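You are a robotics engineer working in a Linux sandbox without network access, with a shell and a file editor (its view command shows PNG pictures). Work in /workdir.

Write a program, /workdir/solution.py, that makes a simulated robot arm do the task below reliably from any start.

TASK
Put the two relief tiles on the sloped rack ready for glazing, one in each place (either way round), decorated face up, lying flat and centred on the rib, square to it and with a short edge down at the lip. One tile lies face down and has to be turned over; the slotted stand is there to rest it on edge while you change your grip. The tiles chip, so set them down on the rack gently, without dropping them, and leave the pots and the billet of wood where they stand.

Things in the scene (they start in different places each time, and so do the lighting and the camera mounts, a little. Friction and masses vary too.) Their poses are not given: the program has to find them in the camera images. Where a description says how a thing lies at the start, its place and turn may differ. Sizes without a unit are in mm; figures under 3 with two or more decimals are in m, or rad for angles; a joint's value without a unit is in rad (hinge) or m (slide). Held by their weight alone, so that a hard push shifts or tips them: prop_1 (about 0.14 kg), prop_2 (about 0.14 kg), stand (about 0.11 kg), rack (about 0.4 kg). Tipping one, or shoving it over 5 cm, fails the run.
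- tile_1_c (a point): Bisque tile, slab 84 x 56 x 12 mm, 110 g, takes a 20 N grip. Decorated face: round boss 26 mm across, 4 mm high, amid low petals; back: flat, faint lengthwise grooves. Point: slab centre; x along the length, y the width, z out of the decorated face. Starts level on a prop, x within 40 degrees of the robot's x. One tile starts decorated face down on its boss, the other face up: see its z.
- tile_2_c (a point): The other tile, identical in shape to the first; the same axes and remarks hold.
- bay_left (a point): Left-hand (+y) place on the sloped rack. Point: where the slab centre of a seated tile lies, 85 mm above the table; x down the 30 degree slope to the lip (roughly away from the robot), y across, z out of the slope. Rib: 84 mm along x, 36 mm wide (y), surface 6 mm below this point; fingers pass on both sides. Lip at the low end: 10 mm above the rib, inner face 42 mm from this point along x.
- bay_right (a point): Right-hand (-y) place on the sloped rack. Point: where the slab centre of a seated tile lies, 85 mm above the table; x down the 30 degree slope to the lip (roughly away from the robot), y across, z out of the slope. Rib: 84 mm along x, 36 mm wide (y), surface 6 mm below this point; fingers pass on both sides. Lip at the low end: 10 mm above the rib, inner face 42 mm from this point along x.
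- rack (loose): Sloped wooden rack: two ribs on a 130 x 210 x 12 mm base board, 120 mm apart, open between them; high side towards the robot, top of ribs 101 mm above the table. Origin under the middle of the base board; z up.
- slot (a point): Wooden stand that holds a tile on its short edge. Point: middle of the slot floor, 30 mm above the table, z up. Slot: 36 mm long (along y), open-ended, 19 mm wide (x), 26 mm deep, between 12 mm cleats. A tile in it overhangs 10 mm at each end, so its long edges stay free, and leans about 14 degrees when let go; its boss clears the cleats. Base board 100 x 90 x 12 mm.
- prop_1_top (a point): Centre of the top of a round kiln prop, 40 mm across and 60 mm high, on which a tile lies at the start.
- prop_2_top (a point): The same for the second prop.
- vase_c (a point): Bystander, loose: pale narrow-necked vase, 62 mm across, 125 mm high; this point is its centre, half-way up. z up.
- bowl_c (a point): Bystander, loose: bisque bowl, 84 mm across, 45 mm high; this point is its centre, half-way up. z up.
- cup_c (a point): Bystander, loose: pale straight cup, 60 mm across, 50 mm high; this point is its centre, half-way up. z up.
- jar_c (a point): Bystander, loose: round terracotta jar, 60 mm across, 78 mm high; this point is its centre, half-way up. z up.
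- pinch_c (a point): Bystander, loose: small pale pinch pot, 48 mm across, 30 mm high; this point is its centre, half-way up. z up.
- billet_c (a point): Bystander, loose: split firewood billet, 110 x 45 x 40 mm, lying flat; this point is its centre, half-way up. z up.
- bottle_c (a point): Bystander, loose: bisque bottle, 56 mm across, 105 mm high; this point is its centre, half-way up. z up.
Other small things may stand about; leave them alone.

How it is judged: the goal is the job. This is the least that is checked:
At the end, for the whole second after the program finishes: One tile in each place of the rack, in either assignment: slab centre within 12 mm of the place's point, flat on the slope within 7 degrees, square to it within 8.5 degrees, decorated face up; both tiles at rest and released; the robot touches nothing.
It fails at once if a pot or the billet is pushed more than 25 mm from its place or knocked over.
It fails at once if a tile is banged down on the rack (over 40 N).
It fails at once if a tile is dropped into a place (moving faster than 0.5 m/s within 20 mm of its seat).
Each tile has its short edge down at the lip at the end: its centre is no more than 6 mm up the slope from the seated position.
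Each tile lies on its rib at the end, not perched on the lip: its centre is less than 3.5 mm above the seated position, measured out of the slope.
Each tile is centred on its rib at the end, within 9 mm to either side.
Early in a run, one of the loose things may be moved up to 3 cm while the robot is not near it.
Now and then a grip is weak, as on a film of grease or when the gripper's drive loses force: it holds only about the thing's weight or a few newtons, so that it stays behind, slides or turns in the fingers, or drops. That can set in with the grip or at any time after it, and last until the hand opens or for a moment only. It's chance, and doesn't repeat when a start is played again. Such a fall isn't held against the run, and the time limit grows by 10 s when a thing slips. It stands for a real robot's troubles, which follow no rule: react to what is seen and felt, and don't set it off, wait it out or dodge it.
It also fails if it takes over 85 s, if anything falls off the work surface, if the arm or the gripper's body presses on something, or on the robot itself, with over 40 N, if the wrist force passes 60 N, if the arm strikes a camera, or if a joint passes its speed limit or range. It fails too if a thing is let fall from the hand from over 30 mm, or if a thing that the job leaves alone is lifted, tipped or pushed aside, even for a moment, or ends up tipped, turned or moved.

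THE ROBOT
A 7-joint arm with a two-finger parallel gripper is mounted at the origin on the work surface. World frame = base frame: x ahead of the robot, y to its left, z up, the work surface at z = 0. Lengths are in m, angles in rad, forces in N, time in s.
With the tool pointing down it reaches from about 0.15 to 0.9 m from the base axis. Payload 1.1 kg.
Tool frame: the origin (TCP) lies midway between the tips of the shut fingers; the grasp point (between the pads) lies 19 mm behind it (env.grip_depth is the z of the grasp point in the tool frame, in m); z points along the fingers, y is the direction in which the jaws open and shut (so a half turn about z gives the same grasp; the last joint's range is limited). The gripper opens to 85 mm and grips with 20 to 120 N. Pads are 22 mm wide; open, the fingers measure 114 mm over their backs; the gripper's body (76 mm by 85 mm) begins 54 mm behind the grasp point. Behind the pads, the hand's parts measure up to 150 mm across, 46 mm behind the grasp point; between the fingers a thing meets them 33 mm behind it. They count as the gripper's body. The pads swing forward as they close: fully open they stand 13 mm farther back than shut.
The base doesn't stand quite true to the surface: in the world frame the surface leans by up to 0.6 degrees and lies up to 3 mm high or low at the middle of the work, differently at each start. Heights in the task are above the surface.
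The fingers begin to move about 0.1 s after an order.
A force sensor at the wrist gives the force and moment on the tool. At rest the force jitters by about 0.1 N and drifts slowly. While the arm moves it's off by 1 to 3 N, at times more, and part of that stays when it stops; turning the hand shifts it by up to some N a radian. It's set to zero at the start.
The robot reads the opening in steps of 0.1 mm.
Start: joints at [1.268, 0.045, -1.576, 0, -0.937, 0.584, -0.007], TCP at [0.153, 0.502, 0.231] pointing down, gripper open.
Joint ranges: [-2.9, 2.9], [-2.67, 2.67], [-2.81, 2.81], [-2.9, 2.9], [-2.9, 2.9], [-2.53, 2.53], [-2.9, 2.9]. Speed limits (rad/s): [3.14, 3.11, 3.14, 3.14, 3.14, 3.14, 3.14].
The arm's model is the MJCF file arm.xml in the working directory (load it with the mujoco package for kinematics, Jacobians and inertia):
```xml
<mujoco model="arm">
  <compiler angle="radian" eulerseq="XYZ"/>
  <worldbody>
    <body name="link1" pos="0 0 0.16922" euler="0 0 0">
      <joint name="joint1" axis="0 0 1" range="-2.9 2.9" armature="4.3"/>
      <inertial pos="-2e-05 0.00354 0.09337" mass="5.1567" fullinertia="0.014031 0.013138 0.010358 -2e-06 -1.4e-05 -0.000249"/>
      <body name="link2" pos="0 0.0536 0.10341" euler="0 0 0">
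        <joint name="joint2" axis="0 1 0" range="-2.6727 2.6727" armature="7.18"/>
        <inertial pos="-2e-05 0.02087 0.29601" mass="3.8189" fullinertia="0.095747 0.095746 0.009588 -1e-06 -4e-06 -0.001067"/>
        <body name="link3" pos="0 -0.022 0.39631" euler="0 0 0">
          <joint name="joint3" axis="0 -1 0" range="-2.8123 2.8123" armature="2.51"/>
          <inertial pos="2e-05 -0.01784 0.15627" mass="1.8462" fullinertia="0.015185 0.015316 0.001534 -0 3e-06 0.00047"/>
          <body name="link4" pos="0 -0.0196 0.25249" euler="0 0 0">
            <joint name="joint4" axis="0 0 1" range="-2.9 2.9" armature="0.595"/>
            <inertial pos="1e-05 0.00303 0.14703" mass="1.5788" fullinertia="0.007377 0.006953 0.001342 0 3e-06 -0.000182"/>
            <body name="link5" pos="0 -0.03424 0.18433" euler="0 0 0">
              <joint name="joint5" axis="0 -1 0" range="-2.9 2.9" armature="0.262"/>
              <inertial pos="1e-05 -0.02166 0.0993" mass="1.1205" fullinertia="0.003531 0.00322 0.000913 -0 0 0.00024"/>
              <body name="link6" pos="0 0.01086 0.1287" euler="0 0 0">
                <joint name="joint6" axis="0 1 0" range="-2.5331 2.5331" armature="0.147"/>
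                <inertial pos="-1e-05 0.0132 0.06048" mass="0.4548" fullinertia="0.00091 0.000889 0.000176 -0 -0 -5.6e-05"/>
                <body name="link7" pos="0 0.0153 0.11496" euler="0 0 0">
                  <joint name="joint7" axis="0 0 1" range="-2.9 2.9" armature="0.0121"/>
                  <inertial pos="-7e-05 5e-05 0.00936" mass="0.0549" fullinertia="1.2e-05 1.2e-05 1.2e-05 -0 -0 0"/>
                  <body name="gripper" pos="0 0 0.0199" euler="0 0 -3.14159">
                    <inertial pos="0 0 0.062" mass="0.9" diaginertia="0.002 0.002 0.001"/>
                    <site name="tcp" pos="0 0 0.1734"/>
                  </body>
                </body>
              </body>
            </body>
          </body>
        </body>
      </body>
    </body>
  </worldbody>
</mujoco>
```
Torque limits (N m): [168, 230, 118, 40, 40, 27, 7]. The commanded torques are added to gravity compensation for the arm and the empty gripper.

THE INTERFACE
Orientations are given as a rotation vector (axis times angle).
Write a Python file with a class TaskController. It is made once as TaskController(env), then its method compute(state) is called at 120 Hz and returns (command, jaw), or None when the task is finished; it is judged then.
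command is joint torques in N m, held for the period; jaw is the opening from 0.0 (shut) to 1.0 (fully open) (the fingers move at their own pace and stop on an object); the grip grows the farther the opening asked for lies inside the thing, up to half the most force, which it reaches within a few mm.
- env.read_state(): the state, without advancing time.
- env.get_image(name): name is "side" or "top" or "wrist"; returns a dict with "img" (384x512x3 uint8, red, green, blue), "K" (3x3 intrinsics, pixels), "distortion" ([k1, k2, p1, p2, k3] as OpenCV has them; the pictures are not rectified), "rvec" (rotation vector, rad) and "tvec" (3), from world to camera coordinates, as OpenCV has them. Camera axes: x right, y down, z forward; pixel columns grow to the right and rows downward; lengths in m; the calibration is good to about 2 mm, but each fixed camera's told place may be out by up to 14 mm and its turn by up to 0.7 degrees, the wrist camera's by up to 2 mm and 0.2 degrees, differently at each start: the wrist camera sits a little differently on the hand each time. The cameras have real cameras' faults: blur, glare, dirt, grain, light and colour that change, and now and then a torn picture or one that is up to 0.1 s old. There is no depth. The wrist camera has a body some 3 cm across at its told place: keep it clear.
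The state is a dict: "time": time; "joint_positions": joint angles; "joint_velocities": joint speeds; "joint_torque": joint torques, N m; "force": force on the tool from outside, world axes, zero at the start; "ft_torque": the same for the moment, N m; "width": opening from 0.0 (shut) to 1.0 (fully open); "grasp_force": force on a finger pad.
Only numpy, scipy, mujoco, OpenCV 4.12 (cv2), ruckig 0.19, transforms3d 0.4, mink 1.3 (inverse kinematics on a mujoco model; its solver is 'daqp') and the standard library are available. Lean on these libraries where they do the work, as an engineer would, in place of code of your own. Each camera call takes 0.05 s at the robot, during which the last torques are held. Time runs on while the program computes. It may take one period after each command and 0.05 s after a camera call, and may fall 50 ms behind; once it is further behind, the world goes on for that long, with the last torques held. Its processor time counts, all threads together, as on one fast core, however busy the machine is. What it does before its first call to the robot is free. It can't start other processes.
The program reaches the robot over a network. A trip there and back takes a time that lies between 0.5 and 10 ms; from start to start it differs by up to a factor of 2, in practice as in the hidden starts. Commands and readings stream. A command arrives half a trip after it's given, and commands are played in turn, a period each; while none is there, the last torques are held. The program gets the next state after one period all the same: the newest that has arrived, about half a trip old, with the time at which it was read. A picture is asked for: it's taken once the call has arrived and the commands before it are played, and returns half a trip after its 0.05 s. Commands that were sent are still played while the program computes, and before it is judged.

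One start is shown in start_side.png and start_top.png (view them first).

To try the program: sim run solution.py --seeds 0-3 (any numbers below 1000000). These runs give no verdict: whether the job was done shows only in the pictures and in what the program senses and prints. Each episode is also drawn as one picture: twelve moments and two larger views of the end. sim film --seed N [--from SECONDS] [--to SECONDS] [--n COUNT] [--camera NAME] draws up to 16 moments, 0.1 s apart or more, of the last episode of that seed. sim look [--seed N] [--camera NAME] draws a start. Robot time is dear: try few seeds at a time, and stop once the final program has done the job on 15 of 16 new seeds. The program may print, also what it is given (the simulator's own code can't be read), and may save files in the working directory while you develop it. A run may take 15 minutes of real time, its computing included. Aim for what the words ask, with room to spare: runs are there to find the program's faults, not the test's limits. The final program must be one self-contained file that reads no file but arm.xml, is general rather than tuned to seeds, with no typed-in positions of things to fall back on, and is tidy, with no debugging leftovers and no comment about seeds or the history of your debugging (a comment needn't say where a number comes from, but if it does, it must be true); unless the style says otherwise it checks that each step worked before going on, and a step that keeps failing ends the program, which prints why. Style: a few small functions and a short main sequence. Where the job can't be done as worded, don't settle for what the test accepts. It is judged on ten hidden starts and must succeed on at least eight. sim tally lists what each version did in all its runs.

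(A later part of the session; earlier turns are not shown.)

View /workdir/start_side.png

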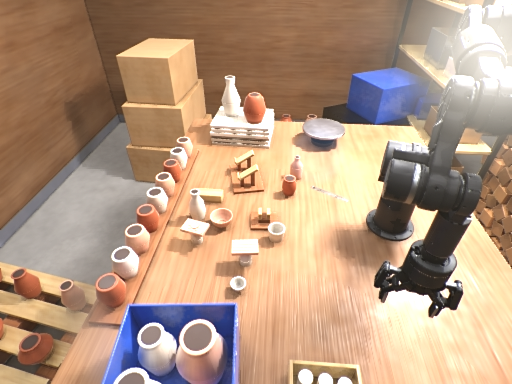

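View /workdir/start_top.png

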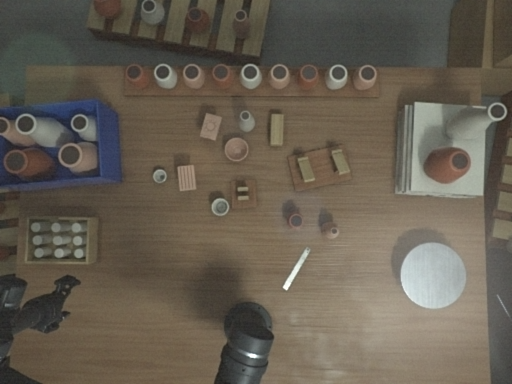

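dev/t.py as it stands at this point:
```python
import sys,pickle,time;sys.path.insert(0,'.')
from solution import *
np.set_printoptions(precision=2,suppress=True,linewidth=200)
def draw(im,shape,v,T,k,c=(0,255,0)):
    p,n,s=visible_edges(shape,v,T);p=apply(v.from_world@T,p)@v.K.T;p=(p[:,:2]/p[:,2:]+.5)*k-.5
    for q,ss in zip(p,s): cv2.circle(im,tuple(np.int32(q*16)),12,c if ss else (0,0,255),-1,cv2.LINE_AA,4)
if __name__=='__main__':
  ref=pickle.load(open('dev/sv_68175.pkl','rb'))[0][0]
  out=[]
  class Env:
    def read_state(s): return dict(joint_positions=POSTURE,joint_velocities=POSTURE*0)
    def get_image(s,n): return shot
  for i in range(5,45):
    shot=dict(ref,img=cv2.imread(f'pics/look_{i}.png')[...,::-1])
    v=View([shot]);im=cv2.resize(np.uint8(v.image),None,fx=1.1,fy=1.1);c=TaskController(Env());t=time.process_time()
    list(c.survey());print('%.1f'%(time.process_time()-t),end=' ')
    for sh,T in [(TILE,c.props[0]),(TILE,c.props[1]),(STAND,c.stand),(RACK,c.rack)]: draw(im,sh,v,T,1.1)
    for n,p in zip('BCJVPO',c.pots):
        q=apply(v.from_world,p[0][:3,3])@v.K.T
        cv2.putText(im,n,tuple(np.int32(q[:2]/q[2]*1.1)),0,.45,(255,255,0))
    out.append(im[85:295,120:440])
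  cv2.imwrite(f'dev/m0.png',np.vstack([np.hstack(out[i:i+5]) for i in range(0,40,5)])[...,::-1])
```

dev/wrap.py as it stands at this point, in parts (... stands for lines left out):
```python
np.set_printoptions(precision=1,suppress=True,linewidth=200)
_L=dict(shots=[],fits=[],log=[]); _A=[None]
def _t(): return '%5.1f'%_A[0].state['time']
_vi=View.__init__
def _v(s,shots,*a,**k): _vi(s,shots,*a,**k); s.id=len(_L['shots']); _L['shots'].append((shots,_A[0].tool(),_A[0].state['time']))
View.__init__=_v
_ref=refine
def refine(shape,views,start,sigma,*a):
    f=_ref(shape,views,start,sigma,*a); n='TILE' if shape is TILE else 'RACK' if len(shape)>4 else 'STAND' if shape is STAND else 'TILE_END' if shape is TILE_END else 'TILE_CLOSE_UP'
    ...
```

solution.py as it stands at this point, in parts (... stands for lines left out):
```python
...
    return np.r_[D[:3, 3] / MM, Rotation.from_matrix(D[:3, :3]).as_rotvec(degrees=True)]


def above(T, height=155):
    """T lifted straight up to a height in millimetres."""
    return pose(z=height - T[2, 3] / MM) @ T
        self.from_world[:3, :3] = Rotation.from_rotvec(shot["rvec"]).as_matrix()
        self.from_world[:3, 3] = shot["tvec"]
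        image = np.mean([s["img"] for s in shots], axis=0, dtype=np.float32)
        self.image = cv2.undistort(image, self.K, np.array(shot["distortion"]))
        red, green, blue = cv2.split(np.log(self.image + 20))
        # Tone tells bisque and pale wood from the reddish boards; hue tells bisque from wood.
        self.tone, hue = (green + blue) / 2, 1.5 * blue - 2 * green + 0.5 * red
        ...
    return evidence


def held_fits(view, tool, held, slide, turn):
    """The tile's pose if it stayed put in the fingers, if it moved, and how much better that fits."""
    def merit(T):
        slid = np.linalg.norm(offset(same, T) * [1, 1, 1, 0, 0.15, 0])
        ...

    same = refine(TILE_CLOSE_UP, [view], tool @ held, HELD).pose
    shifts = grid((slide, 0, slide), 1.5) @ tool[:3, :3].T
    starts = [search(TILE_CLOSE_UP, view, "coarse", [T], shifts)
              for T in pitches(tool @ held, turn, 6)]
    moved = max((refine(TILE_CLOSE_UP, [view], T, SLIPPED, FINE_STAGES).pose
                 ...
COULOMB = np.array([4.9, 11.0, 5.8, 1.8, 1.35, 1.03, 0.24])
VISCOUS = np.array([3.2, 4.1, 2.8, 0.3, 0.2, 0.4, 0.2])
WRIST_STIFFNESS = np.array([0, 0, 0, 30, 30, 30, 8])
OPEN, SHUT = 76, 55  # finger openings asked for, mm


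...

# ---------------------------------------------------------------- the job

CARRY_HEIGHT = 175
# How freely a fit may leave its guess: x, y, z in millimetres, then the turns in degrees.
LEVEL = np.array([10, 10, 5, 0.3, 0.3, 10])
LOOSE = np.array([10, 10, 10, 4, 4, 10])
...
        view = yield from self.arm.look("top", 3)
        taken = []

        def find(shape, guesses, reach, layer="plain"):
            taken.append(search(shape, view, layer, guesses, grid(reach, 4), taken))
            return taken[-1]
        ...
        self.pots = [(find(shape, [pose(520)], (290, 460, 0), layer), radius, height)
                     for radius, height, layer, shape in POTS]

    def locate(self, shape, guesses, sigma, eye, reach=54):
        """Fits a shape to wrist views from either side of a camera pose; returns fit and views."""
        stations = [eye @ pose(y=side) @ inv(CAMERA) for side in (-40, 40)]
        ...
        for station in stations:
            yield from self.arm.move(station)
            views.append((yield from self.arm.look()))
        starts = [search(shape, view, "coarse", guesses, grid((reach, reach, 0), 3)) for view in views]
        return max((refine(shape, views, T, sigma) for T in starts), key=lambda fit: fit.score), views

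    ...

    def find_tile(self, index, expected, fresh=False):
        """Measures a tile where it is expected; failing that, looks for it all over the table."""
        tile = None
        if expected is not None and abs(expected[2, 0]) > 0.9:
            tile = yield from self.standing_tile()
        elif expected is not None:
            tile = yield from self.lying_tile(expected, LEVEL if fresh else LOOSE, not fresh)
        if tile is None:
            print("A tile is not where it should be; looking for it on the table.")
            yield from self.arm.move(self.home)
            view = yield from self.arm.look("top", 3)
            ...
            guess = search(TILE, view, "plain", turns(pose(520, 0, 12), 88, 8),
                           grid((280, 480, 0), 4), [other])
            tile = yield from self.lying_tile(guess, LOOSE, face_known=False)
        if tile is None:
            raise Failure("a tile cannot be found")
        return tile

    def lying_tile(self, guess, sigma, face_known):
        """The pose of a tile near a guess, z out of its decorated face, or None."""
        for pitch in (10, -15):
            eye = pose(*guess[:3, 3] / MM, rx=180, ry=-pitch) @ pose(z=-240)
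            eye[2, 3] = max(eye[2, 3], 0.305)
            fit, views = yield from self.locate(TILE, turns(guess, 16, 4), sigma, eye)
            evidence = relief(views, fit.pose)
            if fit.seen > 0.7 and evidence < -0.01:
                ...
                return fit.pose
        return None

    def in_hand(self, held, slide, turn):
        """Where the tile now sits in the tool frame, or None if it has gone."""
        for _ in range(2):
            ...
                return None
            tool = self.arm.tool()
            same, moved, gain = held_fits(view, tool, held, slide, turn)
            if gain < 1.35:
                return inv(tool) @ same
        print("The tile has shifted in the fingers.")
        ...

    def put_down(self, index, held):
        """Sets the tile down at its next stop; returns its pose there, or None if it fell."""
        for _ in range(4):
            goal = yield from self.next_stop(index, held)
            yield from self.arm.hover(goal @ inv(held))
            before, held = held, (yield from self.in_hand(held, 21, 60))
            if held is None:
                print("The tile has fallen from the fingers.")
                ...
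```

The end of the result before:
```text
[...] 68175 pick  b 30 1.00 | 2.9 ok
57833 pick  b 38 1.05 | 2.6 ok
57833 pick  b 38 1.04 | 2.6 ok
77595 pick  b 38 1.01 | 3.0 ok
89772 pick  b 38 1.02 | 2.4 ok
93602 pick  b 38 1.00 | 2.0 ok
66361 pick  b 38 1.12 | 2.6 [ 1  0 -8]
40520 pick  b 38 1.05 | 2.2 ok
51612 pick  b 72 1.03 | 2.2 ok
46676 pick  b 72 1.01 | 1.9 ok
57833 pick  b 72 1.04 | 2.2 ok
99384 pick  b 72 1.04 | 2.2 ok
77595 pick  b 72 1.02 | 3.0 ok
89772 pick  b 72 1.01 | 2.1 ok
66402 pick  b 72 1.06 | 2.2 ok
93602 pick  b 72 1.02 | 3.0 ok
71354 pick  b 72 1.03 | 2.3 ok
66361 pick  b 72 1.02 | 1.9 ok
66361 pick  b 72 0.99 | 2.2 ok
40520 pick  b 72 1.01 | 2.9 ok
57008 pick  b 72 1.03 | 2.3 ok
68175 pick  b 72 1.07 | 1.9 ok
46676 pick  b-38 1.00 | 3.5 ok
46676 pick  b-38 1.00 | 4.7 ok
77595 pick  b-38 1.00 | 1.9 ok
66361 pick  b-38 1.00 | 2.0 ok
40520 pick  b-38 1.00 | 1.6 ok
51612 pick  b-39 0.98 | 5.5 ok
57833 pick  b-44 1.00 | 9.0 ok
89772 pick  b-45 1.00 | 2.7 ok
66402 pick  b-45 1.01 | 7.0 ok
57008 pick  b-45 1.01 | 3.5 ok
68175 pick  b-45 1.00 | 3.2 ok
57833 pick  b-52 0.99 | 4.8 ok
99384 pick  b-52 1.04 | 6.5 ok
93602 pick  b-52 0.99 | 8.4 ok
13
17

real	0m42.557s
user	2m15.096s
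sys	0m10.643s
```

```bash
cd /workdir; python - <<'E'
s=open('solution.py').read()
def rep(a,b,new):
    global s
    i=s.index(a);j=s.index(b,i) if b else len(s);s=s[:i]+new+s[j:]
def sub(a,b):
    global s
    assert a in s,a
    s=s.replace(a,b)
sub('view, "coarse", [T], shifts','view, "fine", [T], shifts')
sub("OPEN, SHUT = 76, 55  # finger openings asked for, mm","OPEN, SHUT = 76, 55.1  # finger openings asked for, mm; SHUT grips a tile with 20 N or a little less")
rep('        def find(shape, guesses, reach','    def locate','''        def find(shape, guesses, layer="plain", step=4):
            taken.append(search(shape, view, layer, guesses, grid(WORK_REACH, step), taken))
            return taken[-1]

        self.rack = find(RACK, turns(WORK_CENTRE, 35, 5), step=5)
        on_prop = turns(WORK_CENTRE @ pose(z=68), 85, 10)
        self.props = sorted((find(TILE, on_prop, step=5) for _ in range(2)), key=lambda T: -T[1, 3])
        self.stand = find(STAND, turns(WORK_CENTRE, 56, 8))
        self.pots = [(find(shape, [WORK_CENTRE], layer), radius, height)
                     for radius, height, layer, shape in POTS]

''')
sub("CARRY_HEIGHT = 175\n","WORK_CENTRE, WORK_REACH = pose(520), (290, 480, 0)  # the part of the table that is searched\n")
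sub("def above(T, height=155):","def above(T, height=HOVER_HEIGHT):")
sub("1 / 120\n","1 / 120\nHOVER_HEIGHT, CARRY_HEIGHT = 155, 175  # of the fingertips, mm; both are above the tallest pot\n")
sub("eye, reach=54):","eye, reach=66, taken=()):")
sub('''grid((reach, reach, 0), 3)) for view in views]''','''grid((reach, reach, 0), 3), taken)
                  for view in views]''')
rep('        tile = None\n','        if tile is None:\n            raise','''        tile, other = None, self.rack @ BAYS[0] if index else self.props[1]
        if expected is not None and abs(expected[2, 0]) > 0.9:
            tile = yield from self.standing_tile()
        elif expected is not None:
            tile = yield from self.lying_tile(expected, LEVEL if fresh else LOOSE, other, not fresh)
        if tile is None:
            print("A tile is not where it should be; looking for it on the table.")
            yield from self.arm.move(self.home)
            view = yield from self.arm.look("top", 3)
            on_table = turns(WORK_CENTRE @ pose(z=12), 85, 10)
            guess = search(TILE, view, "plain", on_table, grid(WORK_REACH, 4), [other])
            tile = yield from self.lying_tile(guess, LOOSE, other, face_known=False)
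''')
sub("guess, sigma, face_known):","guess, sigma, other, face_known):")
sub("turns(guess, 16, 4), sigma, eye)","turns(guess, 16, 4), sigma, eye, taken=[other])")
sub("held, slide, turn):\n        \"\"\"Where the tile now sits in the tool frame, or None if it has gone.\"\"\"","held, slide, turn, trust=1.25):\n        \"\"\"Where the tile now sits in the tool frame, or None if it has gone.\n\n        A shift is believed only if it fits better by the factor trust, in two pictures.\n        \"\"\"")
sub("gain < 1.35","gain < trust")
sub("        for _ in range(4):\n            goal","        for trust in (1.25, 1, 1, 1):\n            goal")
sub("self.in_hand(held, 21, 60)","self.in_hand(held, 21, 60, trust)")
sub('''        self.image = cv2.undistort(image, self.K, np.array(shot["distortion"]))
        red, green, blue = cv2.split(np.log(self.image + 20))''','''        image = cv2.undistort(image, self.K, np.array(shot["distortion"]))
        red, green, blue = cv2.split(np.log(image + 20))''')
open('solution.py','w').write(s)
t=open('dev/t.py').read()
t=t.replace("def draw","""_vi=View.__init__
def _v(s,sh,*a): _vi(s,sh,*a); s.image=np.float32(cv2.undistort(np.ascontiguousarray(sh[-1]['img']),s.K,np.array(sh[-1]['distortion'])))
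View.__init__=_v
def draw""",1)
open('dev/t.py','w').write(t)
E
OPENBLAS_NUM_THREADS=1 python dev/t.py; echo; sed -n 1,330p solution.py
```

```bash
cd /workdir; sed -n '331,$p' solution.py
```

View /workdir/dev/m0.png

```text
1.4 1.5 1.6 1.7 1.5 1.4 1.6 1.3 1.6 1.5 1.4 1.5 1.5 1.3 1.2 1.2 1.5 1.6 1.5 1.5 1.5 1.7 1.5 1.5 1.7 1.4 1.5 1.5 1.6 1.6 1.7 1.8 1.6 1.6 1.5 1.6 1.6 1.8 1.6 1.7 
"""Puts two relief tiles face up on a sloped rack, turning one over by way of a slotted stand."""
from collections import namedtuple
from functools import partial
from itertools import product

import cv2
import mink
import mujoco
import numpy as np
import ruckig
from numpy.linalg import inv
from scipy.interpolate import CubicSpline
from scipy.ndimage import gaussian_filter1d
from scipy.optimize import minimize
from scipy.spatial import KDTree
from scipy.spatial.transform import Rotation

cv2.setNumThreads(1)
MM, DEG, DT = 1e-3, np.pi / 180, 1 / 120
HOVER_HEIGHT, CARRY_HEIGHT = 155, 175  # of the fingertips, mm; both are above the tallest pot


class Failure(Exception):
    """A step that keeps failing; ends the program."""


# ---------------------------------------------------------------- geometry

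def pose(x=0, y=0, z=0, rx=0, ry=0, rz=0):
    """A 4 x 4 transform from millimetres and degrees."""
    T = np.eye(4)
    T[:3, :3] = Rotation.from_euler("xyz", [rx, ry, rz], degrees=True).as_matrix()
    T[:3, 3] = x * MM, y * MM, z * MM
    return T


def apply(T, points):
    return points @ T[:3, :3].T + T[:3, 3]


def offset(frame, T):
    """T as seen from a frame: x, y, z in millimetres, then its rotation vector in degrees."""
    D = inv(frame) @ T
    return np.r_[D[:3, 3] / MM, Rotation.from_matrix(D[:3, :3]).as_rotvec(degrees=True)]


def above(T, height=HOVER_HEIGHT):
    """T lifted straight up to a height in millimetres."""
    return pose(z=height - T[2, 3] / MM) @ T


# A shape is a list of parts. Each row of edges holds a point on an edge and the normals of the
# two faces that meet there; shade is 1 for a part paler than its surroundings, -1 for a darker
# one and 0 where it can be either.
Part = namedtuple("Part", "edges shade frame half")


def box(frame, size, shade, spacing=6):
    half, rows = np.array(size) * MM / 2, []
    for axis, s, t in product(range(3), (-1, 1), (-1, 1)):
        along, a, b = np.roll(np.eye(3), -axis, axis=0)
        count = max(1, round(size[axis] / spacing))
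        for u in (2 * np.arange(count) + 1) / count - 1:
            rows.append([(u * along + s * a + t * b) * half, s * a, t * b])
    edges = np.array(rows) @ frame[:3, :3].T
    edges[:, 0] += frame[:3, 3]
    return Part(edges, shade, frame, half)


def marks(points, outward, height, shade):
    """The outlines of flat, level patches, from (x, y) points and outward directions."""
    rows = [[(x * MM, y * MM, height * MM), (u / 10, v / 10, 1), (u / 10, v / 10, -1)]
            for (x, y), (u, v) in zip(points, outward)]
    return Part(np.array(rows), shade, pose(), np.zeros(3))


def ring(count):
    angle = np.arange(count) * 2 * np.pi / count
    return np.c_[np.cos(angle), np.sin(angle)]


def disc(radius, height, shade):
    return marks(radius * ring(18), ring(18), height, shade)


TILE = [box(pose(), (84, 56, 12), 1, 4)]
SLOT = pose(z=30 + 42, ry=90)  # a tile upright in the stand, its x pointing down
STAND = [box(pose(z=6), (100, 90, 12), 0, 14)] + [
    box(pose(x, 0, 43), (12, 36, 26), 1, 4) for x in (-15.5, 15.5)]
BAYS = [pose(0, y, 85, ry=30) for y in (-60, 60)]
RACK = [box(pose(z=6), (130, 210, 12), 0, 20)] + [
    part for bay in BAYS for part in (box(bay @ pose(z=-10), (84, 36, 8), 1),
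                                      box(bay @ pose(46, 0, -5), (8, 36, 18), 1))]
PETALS = [(20 * centre + 4 * out, out) for centre, out in product(ring(8), ring(6))]
GROOVES = [((x, y + 1.7 * side), (0, side))
           for x, y, side in product(range(-35, 36, 14), (-18, -6, 6, 18), (-1, 1))]
TILE_CLOSE_UP = [TILE[0]._replace(shade=0), disc(13, 10, 1),
                 marks(*zip(*PETALS), 7.5, 1), marks(*zip(*GROOVES), -6.1, -1)]
TILE_END = [box(pose(-41.9), (0.2, 56, 12), 1, 2)]
# Radius, height, picture layer and shape of each pot; the easiest to recognise comes first.
POTS = [(42, 45, "plain", [disc(42, 45, 1), disc(35, 45, -1)]),  # bowl
        (30, 50, "plain", [disc(30, 50, 1), disc(23, 50, -1)]),  # cup
        (30, 78, "red", [disc(30, 50, 1), disc(18, 78, -1)]),  # jar
        (31, 125, "plain", [disc(30, 45, 1), disc(12, 125, -1)]),  # vase
        (24, 30, "plain", [disc(24, 30, 1), disc(17, 30, -1)]),  # pinch pot
        (28, 105, "fine", [disc(28, 40, 0), disc(9, 105, -1)])]  # bottle
CAMERA = pose(66, 0, -143)  # the wrist camera's nominal place in the tool frame
HAND = np.concatenate([part.edges[:, 0] for part in (
    box(pose(z=-30), (22, 108, 46), 0), box(pose(z=-75), (36, 150, 40), 0),
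    box(pose(z=-123), (76, 85, 100), 0), box(CAMERA, (34, 34, 34), 0))])
PALM = box(pose(z=-95), (40, 150, 26), 0, 2).edges[:, 0]
FINGERTIPS = np.array([[-11, 0, -4], [11, 0, -4]]) * MM  # their corners when shut on a tile


# ---------------------------------------------------------------- vision

Fit = namedtuple("Fit", "pose score seen")
FINE_STAGES = (("fine", 1.0), ("fine", 0.5))  # picture layer and first step of each round of a fit


def gradient(channel, blur):
    """The slope of a channel along x and y, in units of the faintest edge that counts."""
    smooth = cv2.GaussianBlur(channel, None, blur) * float(np.hypot(1, blur) / 8 / 0.02)
    return np.dstack([cv2.Sobel(smooth, -1, 1, 0), cv2.Sobel(smooth, -1, 0, 1)])


class View:
    """Pictures from one camera position, averaged and rectified, with their gradients."""

    def __init__(self, shots, holding_tool=None):
        shot = shots[-1]
        self.K, self.from_world = np.array(shot["K"]), np.eye(4)
        self.from_world[:3, :3] = Rotation.from_rotvec(shot["rvec"]).as_matrix()
        self.from_world[:3, 3] = shot["tvec"]
        image = np.mean([s["img"] for s in shots], axis=0, dtype=np.float32)
        image = cv2.undistort(image, self.K, np.array(shot["distortion"]))
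        red, green, blue = cv2.split(np.log(image + 20))
        # Tone tells bisque and pale wood from the reddish boards; hue tells bisque from wood.
        self.tone, hue = (green + blue) / 2, 1.5 * blue - 2 * green + 0.5 * red
        self.plain, self.red = gradient(self.tone, 0.7), gradient(red - green, 0.7)
        self.fine = np.dstack([self.plain, gradient(hue, 1.4)])
        self.coarse = np.dstack([gradient(self.tone, 1.8), gradient(hue, 2.2)])
        if holding_tool is not None:
            points = apply(self.from_world @ holding_tool, PALM) @ self.K.T
            for layer in (self.fine, self.coarse):
                cv2.fillConvexPoly(layer, cv2.convexHull(np.int32(points[:, :2] / points[:, 2:])), 0)

    def sample(self, layer, x, y, z):
        """Values of a layer at points given in camera coordinates."""
        (fx, _, cx), (_, fy, cy), _ = self.K.tolist()
        return cv2.remap(getattr(self, layer), np.float32(fx * x / z + cx),
                         np.float32(fy * y / z + cy), cv2.INTER_LINEAR)


def visible_edges(shape, view, T):
    """Edge points that the camera sees, their outward normals in the picture, and their shades."""
    to_camera = view.from_world @ T
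    points, a, b = np.concatenate([part.edges for part in shape]).transpose(1, 0, 2)
    shade = np.concatenate([np.full(len(part.edges), part.shade) for part in shape])
    sight = inv(to_camera)[:3, 3] - points
    faces = ((a * sight).sum(1) > 0).astype(int) + ((b * sight).sum(1) > 0)
    seen = faces > 0
    for part in shape:
        start, ray = apply(inv(part.frame), points), sight @ part.frame[:3, :3] + 1e-12
        near, far = np.sort([(-part.half - start) / ray, (part.half - start) / ray], axis=0)
        seen &= far.min(1) < np.maximum(near.max(1), 0) + 1e-4
    normal = np.cross(np.cross(a, b), sight)
    normal = (normal * np.sign((normal * (a + b)).sum(1))[:, None] @ to_camera[:2, :3].T)[seen]
    normal /= np.linalg.norm(normal, axis=1, keepdims=True) + 1e-12
    return points[seen], np.float32(normal), np.float32(shade * (faces == 1))[seen]


def support(view, layer, edges, T, shifts=np.zeros((1, 3))):
    """How well the picture bears out each edge point; one row for each world shift of T."""
    points, normal, shade = edges
    points = np.float32(apply(view.from_world @ T, points))
    shifts = np.float32(shifts @ view.from_world[:3, :3].T)
    slopes = view.sample(layer, *(shifts[:, [k]] + points[:, k] for k in range(3)))
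    contrast = 0
    for k in range(0, slopes.shape[2], 2):
        across = -slopes[..., k] * normal[:, 0] - slopes[..., k + 1] * normal[:, 1]
        along = slopes[..., k] * normal[:, 1] - slopes[..., k + 1] * normal[:, 0]
        signed = (shade != 0) & (k == 0)
        contrast = np.maximum(contrast, np.where(signed, shade * across, abs(across)) - abs(along))
    return np.log1p(contrast)


def grid(reach, step):
    """Shifts that cover +-reach (x, y, z) in the given steps, both in millimetres."""
    axes = [np.arange(-r, r + 1, step) * MM for r in reach]
    return np.stack(np.meshgrid(*axes), axis=-1).reshape(-1, 3)


def search(shape, view, layer, guesses, shifts, taken=()):
    """The best of all the guesses under all the shifts, keeping off the places already taken."""
    for T in taken:
        shifts = shifts[np.linalg.norm((guesses[0] - T)[:2, 3] + shifts[:, :2], axis=1) > 50 * MM]
    results = []
    for T in guesses:
        edges, left = visible_edges(shape, view, T), shifts
        for stride in (max(1, len(edges[0]) // 16), 1):
            some = [e[::stride] for e in edges]
            scores = np.concatenate([np.minimum(support(view, layer, some, T, batch), 1).mean(1)
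                                     for batch in np.array_split(left, len(left) // 1000 + 1)])
            left = left[np.argsort(-scores)[:400]]
        results.append((scores.max(), pose(*left[0] / MM) @ T))
    return max(results, key=lambda result: result[0])[1]


def refine(shape, views, start, sigma, stages=(("coarse", 2.5),) + FINE_STAGES):
    """The nearby pose that fits the edges best, with its score and the share of edges seen."""
    def cost(d):
        T = start @ pose(*d)
        fit = np.mean([support(v, layer, e, T).mean() for v, e in zip(views, edges)])
        return 0.005 * np.sum((d / sigma) ** 2) - fit

    d = np.zeros(6)
    for layer, size in stages:
        edges = [visible_edges(shape, view, start @ pose(*d)) for view in views]
        simplex = d + np.vstack([np.zeros(6), np.diag(np.minimum(sigma, size))])
        d = minimize(cost, d, method="Nelder-Mead", options=dict(
            initial_simplex=simplex, xatol=0.15 * size, fatol=1e-3, maxfev=300)).x
    T = start @ pose(*d)
    seen = np.hstack([support(v, "fine", e, T) for v, e in zip(views, edges)]) > 0.3
    return Fit(T, -cost(d), seen.mean())


def explained(shape, view, T):
    """The length in pixels of the edges that the picture bears out, less that of those it lacks."""
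    edges = visible_edges(shape, view, T)
    points = apply(view.from_world @ T, edges[0]) @ view.K.T
    pixels = points[:, :2] / points[:, 2:]
    length = KDTree(pixels).query(pixels, 2)[0][:, 1]
    return length @ (np.minimum(support(view, "fine", edges, T)[0], 1.2) - 0.2)


def relief(views, tile):
    """Evidence that the tile's z side is the decorated one: positive if so, negative if not."""
    x, y = np.meshgrid(np.r_[-34:-23, 24:35], np.arange(-23, 24))
    angle, radius = np.meshgrid(np.arange(0, 360, 6) * DEG, np.arange(8, 19))
    evidence = 0
    for view in views:
        to_camera = view.from_world @ tile
        side = np.sign(inv(to_camera)[2, 3])

        def ripple(x, y):
            points = apply(to_camera, np.dstack([x, y, 0 * x + 6 * side]) * MM)
            profile = view.sample("tone", *points.transpose(2, 0, 1)).mean(1)
            return np.std(profile - gaussian_filter1d(profile, 3, mode="nearest"))

        boss, grooves = ripple(radius * np.cos(angle), radius * np.sin(angle)), ripple(x, y)
        evidence += side * (boss - grooves)
    return evidence


def held_fits(view, tool, held, slide, turn):
    """The tile's pose if it stayed put in the fingers, if it moved, and how much better that fits."""
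    def merit(T):
        slid = np.linalg.norm(offset(same, T) * [1, 1, 1, 0, 0.15, 0])
        return explained(TILE_CLOSE_UP, view, T) / (1 + slid / 120)

    same = refine(TILE_CLOSE_UP, [view], tool @ held, HELD).pose
    shifts = grid((slide, 0, slide), 1.5) @ tool[:3, :3].T
    starts = [search(TILE_CLOSE_UP, view, "fine", [T], shifts)
              for T in pitches(tool @ held, turn, 6)]
    moved = max((refine(TILE_CLOSE_UP, [view], T, SLIPPED, FINE_STAGES).pose
                 for T in sorted(starts, key=merit)[-4:]), key=merit)
    return same, moved, merit(moved) / max(merit(same), 1)


def turns(T, limit, step):
    return [T @ pose(rz=angle) for angle in range(-limit, limit + 1, step)]


def pitches(T, limit, step):
    return [T @ pose(ry=angle) for angle in range(-limit, limit + 1, step)]


# ---------------------------------------------------------------- arm

POSTURE = np.array([0, 0.05, -1.58, 0, -0.94, 0.58, 0])
POSTURE_COST = 1e-3 * np.array([1, 0.5, 2, 1, 1, 0.7, 1])
COULOMB = np.array([4.9, 11.0, 5.8, 1.8, 1.35, 1.03, 0.24])
VISCOUS = np.array([3.2, 4.1, 2.8, 0.3, 0.2, 0.4, 0.2])
WRIST_STIFFNESS = np.array([0, 0, 0, 30, 30, 30, 8])
OPEN, SHUT = 76, 55.1  # finger openings asked for, mm; SHUT grips a tile with 20 N or a little less


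class Arm:
    """Motion, grip and pictures. Methods that take time are generators of commands."""

    def __init__(self, env):
        self.model = mujoco.MjModel.from_xml_path("arm.xml")
        self.model.opt.gravity[:] = 0
        self.data = mujoco.MjData(self.model)
        self.config = mink.Configuration(self.model)
        self.limits = [mink.ConfigurationLimit(self.model, min_distance_from_limits=0.1)]
        self.tasks = [mink.FrameTask("tcp", "site", 1.0, 0.3), mink.PostureTask(self.model, POSTURE_COST)]
        self.env, self.state = env, env.read_state()
        self.opening, self.integral = OPEN, np.zeros(7)

    def tool(self, q=None):
        self.config.update(self.state["joint_positions"] if q is None else q)
        return self.config.get_transform_frame_to_world("tcp", "site").as_matrix()

    def solve(self, T, near, strict=True):
        """Joint angles for a tool pose, near the given ones; unless strict, its turn may give."""
        self.config.update(near)
        self.tasks[0].set_orientation_cost(0.3 if strict else 0.002)
        self.tasks[0].set_target(mink.SE3.from_matrix(T))
        self.tasks[1].set_target(near)
        for pull in [0.5] * 8 + [0] * 4 if strict else [1] * 3:
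            self.tasks[1].gain = pull
            step = mink.solve_ik(self.config, self.tasks, 1.0, "daqp", 1e-8, limits=self.limits)
            self.config.integrate_inplace(step / max(1, abs(step).max() / 0.4), 1.0)
        reached = np.linalg.norm(self.tasks[0].compute_error(self.config)) < 1e-3
        return self.config.q if reached or not strict else None

    def strain(self, q):
        """A cost for joint angles that are near a limit or a singularity."""
        if q is None:
            return np.inf
        self.config.update(q)
        jacobian = self.config.get_frame_jacobian("tcp", "site") / np.repeat([0.3, 1], 3)[:, None]
        weakest = np.linalg.svd(jacobian, compute_uv=False)[-1]
        margin = self.model.jnt_range[:, 1] - abs(q)
        return (0.08 / weakest) ** 2 + 40 * np.sum(np.maximum(0, 0.3 - margin) ** 2)

    def joints(self, T):
        """Comfortable joint angles for a tool pose, or None if it is out of reach."""
```

```text
        bearing, heading = np.arctan2(T[1, 3], T[0, 3]), np.arctan2(T[0, 1], -T[1, 1])
        twist = (bearing - heading + np.pi) % (2 * np.pi) - np.pi
        seeds = [POSTURE + [bearing, 0, 0, roll, 0, 0, np.clip(0.7 * twist - roll, -2.5, 2.5)]
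                 for roll in (0, -1, 1)]
        found = [q for q in (self.solve(T, seed) for seed in seeds) if q is not None]
        here = self.state["joint_positions"]
        return min(found, key=lambda q: self.strain(q) + 0.3 * abs(q - here).max(), default=None)

    def command(self, q, v, a):
        """Computed torque with friction feed-forward; the readings are about a period old."""
        error = q - v * DT - self.state["joint_positions"]
        slip = v - a * DT - self.state["joint_velocities"]
        self.integral += 5 * error * DT
        self.data.qpos[:], self.data.qvel[:] = q, v
        self.data.qacc[:] = a + 450 * (error + self.integral) + 30 * slip
        mujoco.mj_inverse(self.model, self.data)
        friction = COULOMB * np.tanh((v + 2 * error) / 0.004) + VISCOUS * v
        spring = WRIST_STIFFNESS * (error + self.integral)
        return self.data.qfrc_inverse + friction + spring, self.opening / 85

    def rest(self, seconds):
        """Stands still on the joints' friction, so that the last torques are safe to hold."""
        for _ in range(round(seconds / DT)):
            yield -VISCOUS * self.state["joint_velocities"], self.opening / 85

    def line(self, T, near):
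        """A joint path over 0..1 that takes the tool to T along a straight line."""
        start, origin = np.array(self.state["joint_positions"]), self.tool()
        if near is None and (abs(offset(origin, T)) < [120, 120, 120, 10, 10, 10]).all():
            near = start
        goal = None if near is None else self.solve(T, near)
        goal = self.joints(T) if goal is None else goal
        if goal is None:
            raise Failure(f"the place {T[:3, 3].round(3)} is out of reach")
        knots, path = np.linspace(0, 1, 5), [start]
        for s in knots[1:-1]:
            near = start + s * (goal - start)
            between = self.tool(near)
            between[:3, 3] = (1 - s) * origin[:3, 3] + s * T[:3, 3]
            path.append(self.solve(between, near, strict=False))
        return CubicSpline(knots, path + [goal])

    def move(self, T, speed=0.5, guard=np.inf, near=None):
        """Moves to T; stops early and returns True if pushed up by more than guard newtons."""
        path = self.line(T, near)
        length = np.linalg.norm((T - self.tool())[:3, 3]) + 1e-4
        swing = abs(path(np.linspace(0, 1, 9), 1)).max() + 1e-4
        request, timing = ruckig.InputParameter(1), ruckig.Trajectory(1)
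        request.current_position, request.target_position = [0], [1]
        request.max_velocity = [min(speed / length, 1.8 / swing)]
        request.max_acceleration = [min(4 * speed / length, 1.5 / length, 5 / swing)]
        request.max_jerk = [8 * request.max_acceleration[0]]
        ruckig.Ruckig(1).calculate(request, timing)
        self.integral[:] = 0
        forces, touched = [], False
        for t in np.arange(DT, timing.duration + 0.06, DT):
            (s,), (ds,), (dds,) = timing.at_time(min(t, timing.duration))
            yield self.command(path(s), path(s, 1) * ds, path(s, 2) * ds ** 2 + path(s, 1) * dds)
            forces.append(self.state["force"][2])
            touched = min(forces[-2:]) - np.median(forces) > guard
            if touched:
                break
        yield from self.rest(2 * DT)
        return touched

    def hover(self, T):
        """Moves above T, in the posture that suits working at T."""
        yield from self.move(above(T), near=self.joints(T))

    def fingers(self, opening):
        """Opens or shuts the fingers, slowly where they meet or leave a tile."""
        for self.opening in np.r_[np.linspace(self.opening, 62, 24), np.linspace(62, opening, 24)]:
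            yield from self.rest(DT)
        yield from self.rest(0.25)

    def holds_tile(self):
        return abs(self.state["width"] * 85 - 56) < 3 and self.state["grasp_force"] > 0.3

    def look(self, camera="wrist", count=1, holding=False):
        """A view from standstill; waits until even a late picture shows the present scene."""
        yield from self.rest(0.1)
        shots = [self.env.get_image(camera) for _ in range(count)]
        return View(shots, self.tool() if holding else None)


# ---------------------------------------------------------------- grasp choice

def grip(angle):
    """The tile in the tool frame, held by its long edges with the fingers at an angle to its plane.

    The hand is on the decorated side for positive angles. The tile's centre is between the pads,
    as deep as its trailing end allows.
    """
    depth = min(13, 48 - 42 * np.cos(angle * DEG) - 6 * abs(np.sin(angle * DEG)))
    return pose(z=-depth, ry=angle - 90) @ pose(rx=180)


def tilt(tool):
    return np.arccos(np.clip(-tool[2, 2], -1, 1)) / DEG


def clearance(tool, obstacles):
    """The least distance in millimetres from the hand to any upright cylinder it is not working at."""
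    hand = apply(tool, HAND) / MM
    return min(np.maximum(np.linalg.norm(hand[:, :2] - T[:2, 3] / MM, axis=1) - radius,
                          hand[:, 2] - height).min()
               for T, radius, height in obstacles if np.linalg.norm((T - tool)[:2, 3]) > 35 * MM)


def choose_grip(arm, tile, slot, bay, obstacles):
    """The tool pose and grip that suit both taking the tile and setting it down at its next stop."""
    def cost(tool):
        low = arm.joints(tool)
        if low is None or tilt(tool) > 62:
            return np.inf
        strain = arm.strain(low) + arm.strain(arm.solve(above(tool, CARRY_HEIGHT), low))
        crowding = max(0, 1 - clearance(tool, obstacles) / 30)
        return (tilt(tool) / 30) ** 2 + 0.3 * abs(low[3] + low[6]) + 0.5 * strain + 10 * crowding ** 2

    face_down, standing = tile[2, 2] < -0.5, abs(tile[2, 2]) < 0.5
    angles = (-38, -45, -52, -59) if face_down else (22, 30, 38) if standing else (60, 72)
    floor = tile[2, 3] - (7 if face_down else 3) * MM if tile[2, 3] < 40 * MM else 0
    options = []
    for end, angle in product((0,) if standing else (0, 180), angles):
        tool = tile @ pose(rz=end) @ inv(grip(angle))
        tool[2, 3] += max(0, floor - apply(tool, FINGERTIPS)[:, 2].min())
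        held = inv(tool) @ tile @ pose(rz=end)
        options.append((cost(tool) + cost((slot if face_down else bay) @ inv(held)), tool, held))
    least, tool, held = min(options, key=lambda option: option[0])
    if least == np.inf:
        raise Failure("a tile lies where the hand cannot take it")
    return tool, held


# ---------------------------------------------------------------- the job

WORK_CENTRE, WORK_REACH = pose(520), (290, 480, 0)  # the part of the table that is searched
# How freely a fit may leave its guess: x, y, z in millimetres, then the turns in degrees.
LEVEL = np.array([10, 10, 5, 0.3, 0.3, 10])
LOOSE = np.array([10, 10, 10, 4, 4, 10])
SLOTTED = np.array([1, 10, 5, 3, 0.3, 0.3])
HELD = np.array([1, 3, 0.5, 0.2, 0.3, 0.2])
SLIPPED = np.array([10, 3, 10, 0.2, 10, 0.2])


class TaskController:
    def __init__(self, env):
        self.arm = Arm(env)
        self.home = self.arm.tool()
        self.steps = self.job()

    def compute(self, state):
        self.arm.state = state
        try:
            return next(self.steps, None)
        except Failure as failure:
            print(f"Stopped: {failure}.")
            return None

    def job(self):
        yield from self.survey()
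        for index in range(2):
            yield from self.rack_tile(index)
        print("Both tiles were seen lying face up in their places.")

    def rack_tile(self, index):
        """Takes a tile one stop further and looks again, until it is seen lying in its bay."""
        tile = yield from self.find_tile(index, self.props[index], fresh=True)
        self.props[index] = tile
        for _ in range(6):
            held = yield from self.pick(index, tile)
            expected = tile if held is None else (yield from self.put_down(index, held))
            tile = yield from self.find_tile(index, expected)
            if self.seated(index, tile):
                return
        raise Failure("a tile is still not in its place after six grips")

    def seated(self, index, tile):
        errors = [offset(self.rack @ BAYS[index], tile @ pose(rz=end)) for end in (0, 180)]
        return any((abs(error) < (4.5, 5, 3, 4, 4, 5)).all() for error in errors)

    # -- seeing

    def survey(self):
        """Rough places of everything, from the top camera."""
        view = yield from self.arm.look("top", 3)
        taken = []

        def find(shape, guesses, layer="plain", step=4):
            taken.append(search(shape, view, layer, guesses, grid(WORK_REACH, step), taken))
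            return taken[-1]

        self.rack = find(RACK, turns(WORK_CENTRE, 35, 5), step=5)
        on_prop = turns(WORK_CENTRE @ pose(z=68), 85, 10)
        self.props = sorted((find(TILE, on_prop, step=5) for _ in range(2)), key=lambda T: -T[1, 3])
        self.stand = find(STAND, turns(WORK_CENTRE, 56, 8))
        self.pots = [(find(shape, [WORK_CENTRE], layer), radius, height)
                     for radius, height, layer, shape in POTS]

    def locate(self, shape, guesses, sigma, eye, reach=66, taken=()):
        """Fits a shape to wrist views from either side of a camera pose; returns fit and views."""
        stations = [eye @ pose(y=side) @ inv(CAMERA) for side in (-40, 40)]
        stations.sort(key=lambda T: np.linalg.norm((T - self.arm.tool())[:3, 3]))
        views = []
        for station in stations:
            yield from self.arm.move(station)
            views.append((yield from self.arm.look()))
        starts = [search(shape, view, "coarse", guesses, grid((reach, reach, 0), 3), taken)
                  for view in views]
        return max((refine(shape, views, T, sigma) for T in starts), key=lambda fit: fit.score), views

    def find_fixture(self, name, shape, guess, height, pitch):
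        for pitch in (pitch, pitch - 12):
            eye = guess @ pose(z=height, rx=180, ry=-pitch) @ pose(z=-285)
            fit, _ = yield from self.locate(shape, turns(guess, 15, 3), LEVEL, eye)
            if fit.seen > 0.55:
                return fit.pose
        raise Failure(f"the {name} cannot be made out")

    def find_tile(self, index, expected, fresh=False):
        """Measures a tile where it is expected; failing that, looks for it all over the table."""
        tile, other = None, self.rack @ BAYS[0] if index else self.props[1]
        if expected is not None and abs(expected[2, 0]) > 0.9:
            tile = yield from self.standing_tile()
        elif expected is not None:
            tile = yield from self.lying_tile(expected, LEVEL if fresh else LOOSE, other, not fresh)
        if tile is None:
            print("A tile is not where it should be; looking for it on the table.")
            yield from self.arm.move(self.home)
            view = yield from self.arm.look("top", 3)
            on_table = turns(WORK_CENTRE @ pose(z=12), 85, 10)
            guess = search(TILE, view, "plain", on_table, grid(WORK_REACH, 4), [other])
            tile = yield from self.lying_tile(guess, LOOSE, other, face_known=False)
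        if tile is None:
            raise Failure("a tile cannot be found")
        return tile

    def lying_tile(self, guess, sigma, other, face_known):
        """The pose of a tile near a guess, z out of its decorated face, or None."""
        for pitch in (10, -15):
            eye = pose(*guess[:3, 3] / MM, rx=180, ry=-pitch) @ pose(z=-240)
            eye[2, 3] = max(eye[2, 3], 0.305)
            fit, views = yield from self.locate(TILE, turns(guess, 16, 4), sigma, eye, taken=[other])
            evidence = relief(views, fit.pose)
            if fit.seen > 0.7 and evidence < -0.01:
                return fit.pose @ pose(rx=180)
            if fit.seen > 0.7 and (evidence > 0.01 or face_known):
                return fit.pose
        return None

    def standing_tile(self):
        """The pose of the tile in the slot, upright or leaning either way, from its top end."""
        guesses = [T @ pose(-29) for T in pitches(self.stand @ SLOT @ pose(29), 14, 14)]
        for pitch in (0, -8):
            eye = self.stand @ pose(z=114, rx=180, ry=-pitch) @ pose(z=-195)
            fit, _ = yield from self.locate(TILE_END, guesses, SLOTTED, eye, reach=6)
            if fit.seen > 0.65:
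                return fit.pose
        return None

    def in_hand(self, held, slide, turn, trust=1.25):
        """Where the tile now sits in the tool frame, or None if it has gone.

        A shift is believed only if it fits better by the factor trust, in two pictures.
        """
        for _ in range(2):
            view = yield from self.arm.look(holding=True)
            if not self.arm.holds_tile():
                return None
            tool = self.arm.tool()
            same, moved, gain = held_fits(view, tool, held, slide, turn)
            if gain < trust:
                return inv(tool) @ same
        print("The tile has shifted in the fingers.")
        return inv(tool) @ moved

    # -- handling

    def pick(self, index, tile):
        """Grips and lifts a tile; returns its pose in the tool frame, or None if that failed."""
        arm = self.arm
        obstacles = (self.pots + [(T, 25, 70) for T in self.props] + [(self.stand, 28, 56)]
                     + [(self.rack @ bay, 40, 95) for bay in BAYS])
        tool, planned = choose_grip(arm, tile, self.stand @ SLOT, self.rack @ BAYS[index], obstacles)
        yield from arm.hover(tool)
        if (yield from arm.move(tool, 0.15, guard=8)):
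            print("The hand met something on its way down to a tile.")
        else:
            yield from arm.fingers(SHUT)
            yield from arm.move(pose(z=10) @ tool, 0.1)
            held = yield from self.in_hand(planned, 12, 12)
            firm = arm.state["grasp_force"] > 8
            if firm and held is not None and np.linalg.norm(offset(planned, held)) < 6:
                yield from arm.move(above(tool, CARRY_HEIGHT), 0.3)
                return held
            print("The grip on the tile is poor; letting go to take it again.")
            yield from arm.move(tool, 0.02, guard=2.5)
        yield from self.let_go()
        return None

    def next_stop(self, index, held):
        """The tile's bay if this grip can lay it there, else the slot, else its prop."""
        seat = BAYS[index] @ pose(-2)
        if tilt(self.rack @ seat @ inv(held)) < 48:
            shape = RACK + [box(bay, (84, 56, 12), 1, 10) for bay in BAYS[:index]]
            self.rack = yield from self.find_fixture("rack", shape, self.rack, 85, 0)
            return self.rack @ seat
        if tilt(self.stand @ SLOT @ inv(held)) < 63:
            self.stand = yield from self.find_fixture("stand", STAND, self.stand, 56, 15)
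            return self.stand @ SLOT
        ways = [self.props[index] @ pose(rx=a, rz=b) for a, b in product((0, 180), repeat=2)]
        return min(ways, key=lambda T: tilt(T @ inv(held)))

    def put_down(self, index, held):
        """Sets the tile down at its next stop; returns its pose there, or None if it fell."""
        for trust in (1.25, 1, 1, 1):
            goal = yield from self.next_stop(index, held)
            yield from self.arm.hover(goal @ inv(held))
            before, held = held, (yield from self.in_hand(held, 21, 60, trust))
            if held is None:
                print("The tile has fallen from the fingers.")
                yield from self.arm.fingers(OPEN)
                return None
            if abs(offset(before, held)[4]) < 10 and (yield from self.lower(goal @ inv(held))):
                yield from self.let_go()
                return goal
            yield from self.arm.move(above(self.arm.tool(), CARRY_HEIGHT), 0.2)
        raise Failure("a tile cannot be set down")

    def lower(self, tool):
        """Lowers the tile until it is felt to rest; False if it met something too early."""
        for height, speed, guard in ((35, 0.25, 8), (5, 0.06, 4), (-6, 0.01, 2)):
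            if (yield from self.arm.move(pose(z=height) @ tool, speed, guard)):
                break
        return self.arm.tool()[2, 3] < tool[2, 3] + 7 * MM

    def let_go(self):
        yield from self.arm.fingers(OPEN)
        yield from self.arm.move(above(self.arm.tool()), 0.3)
```

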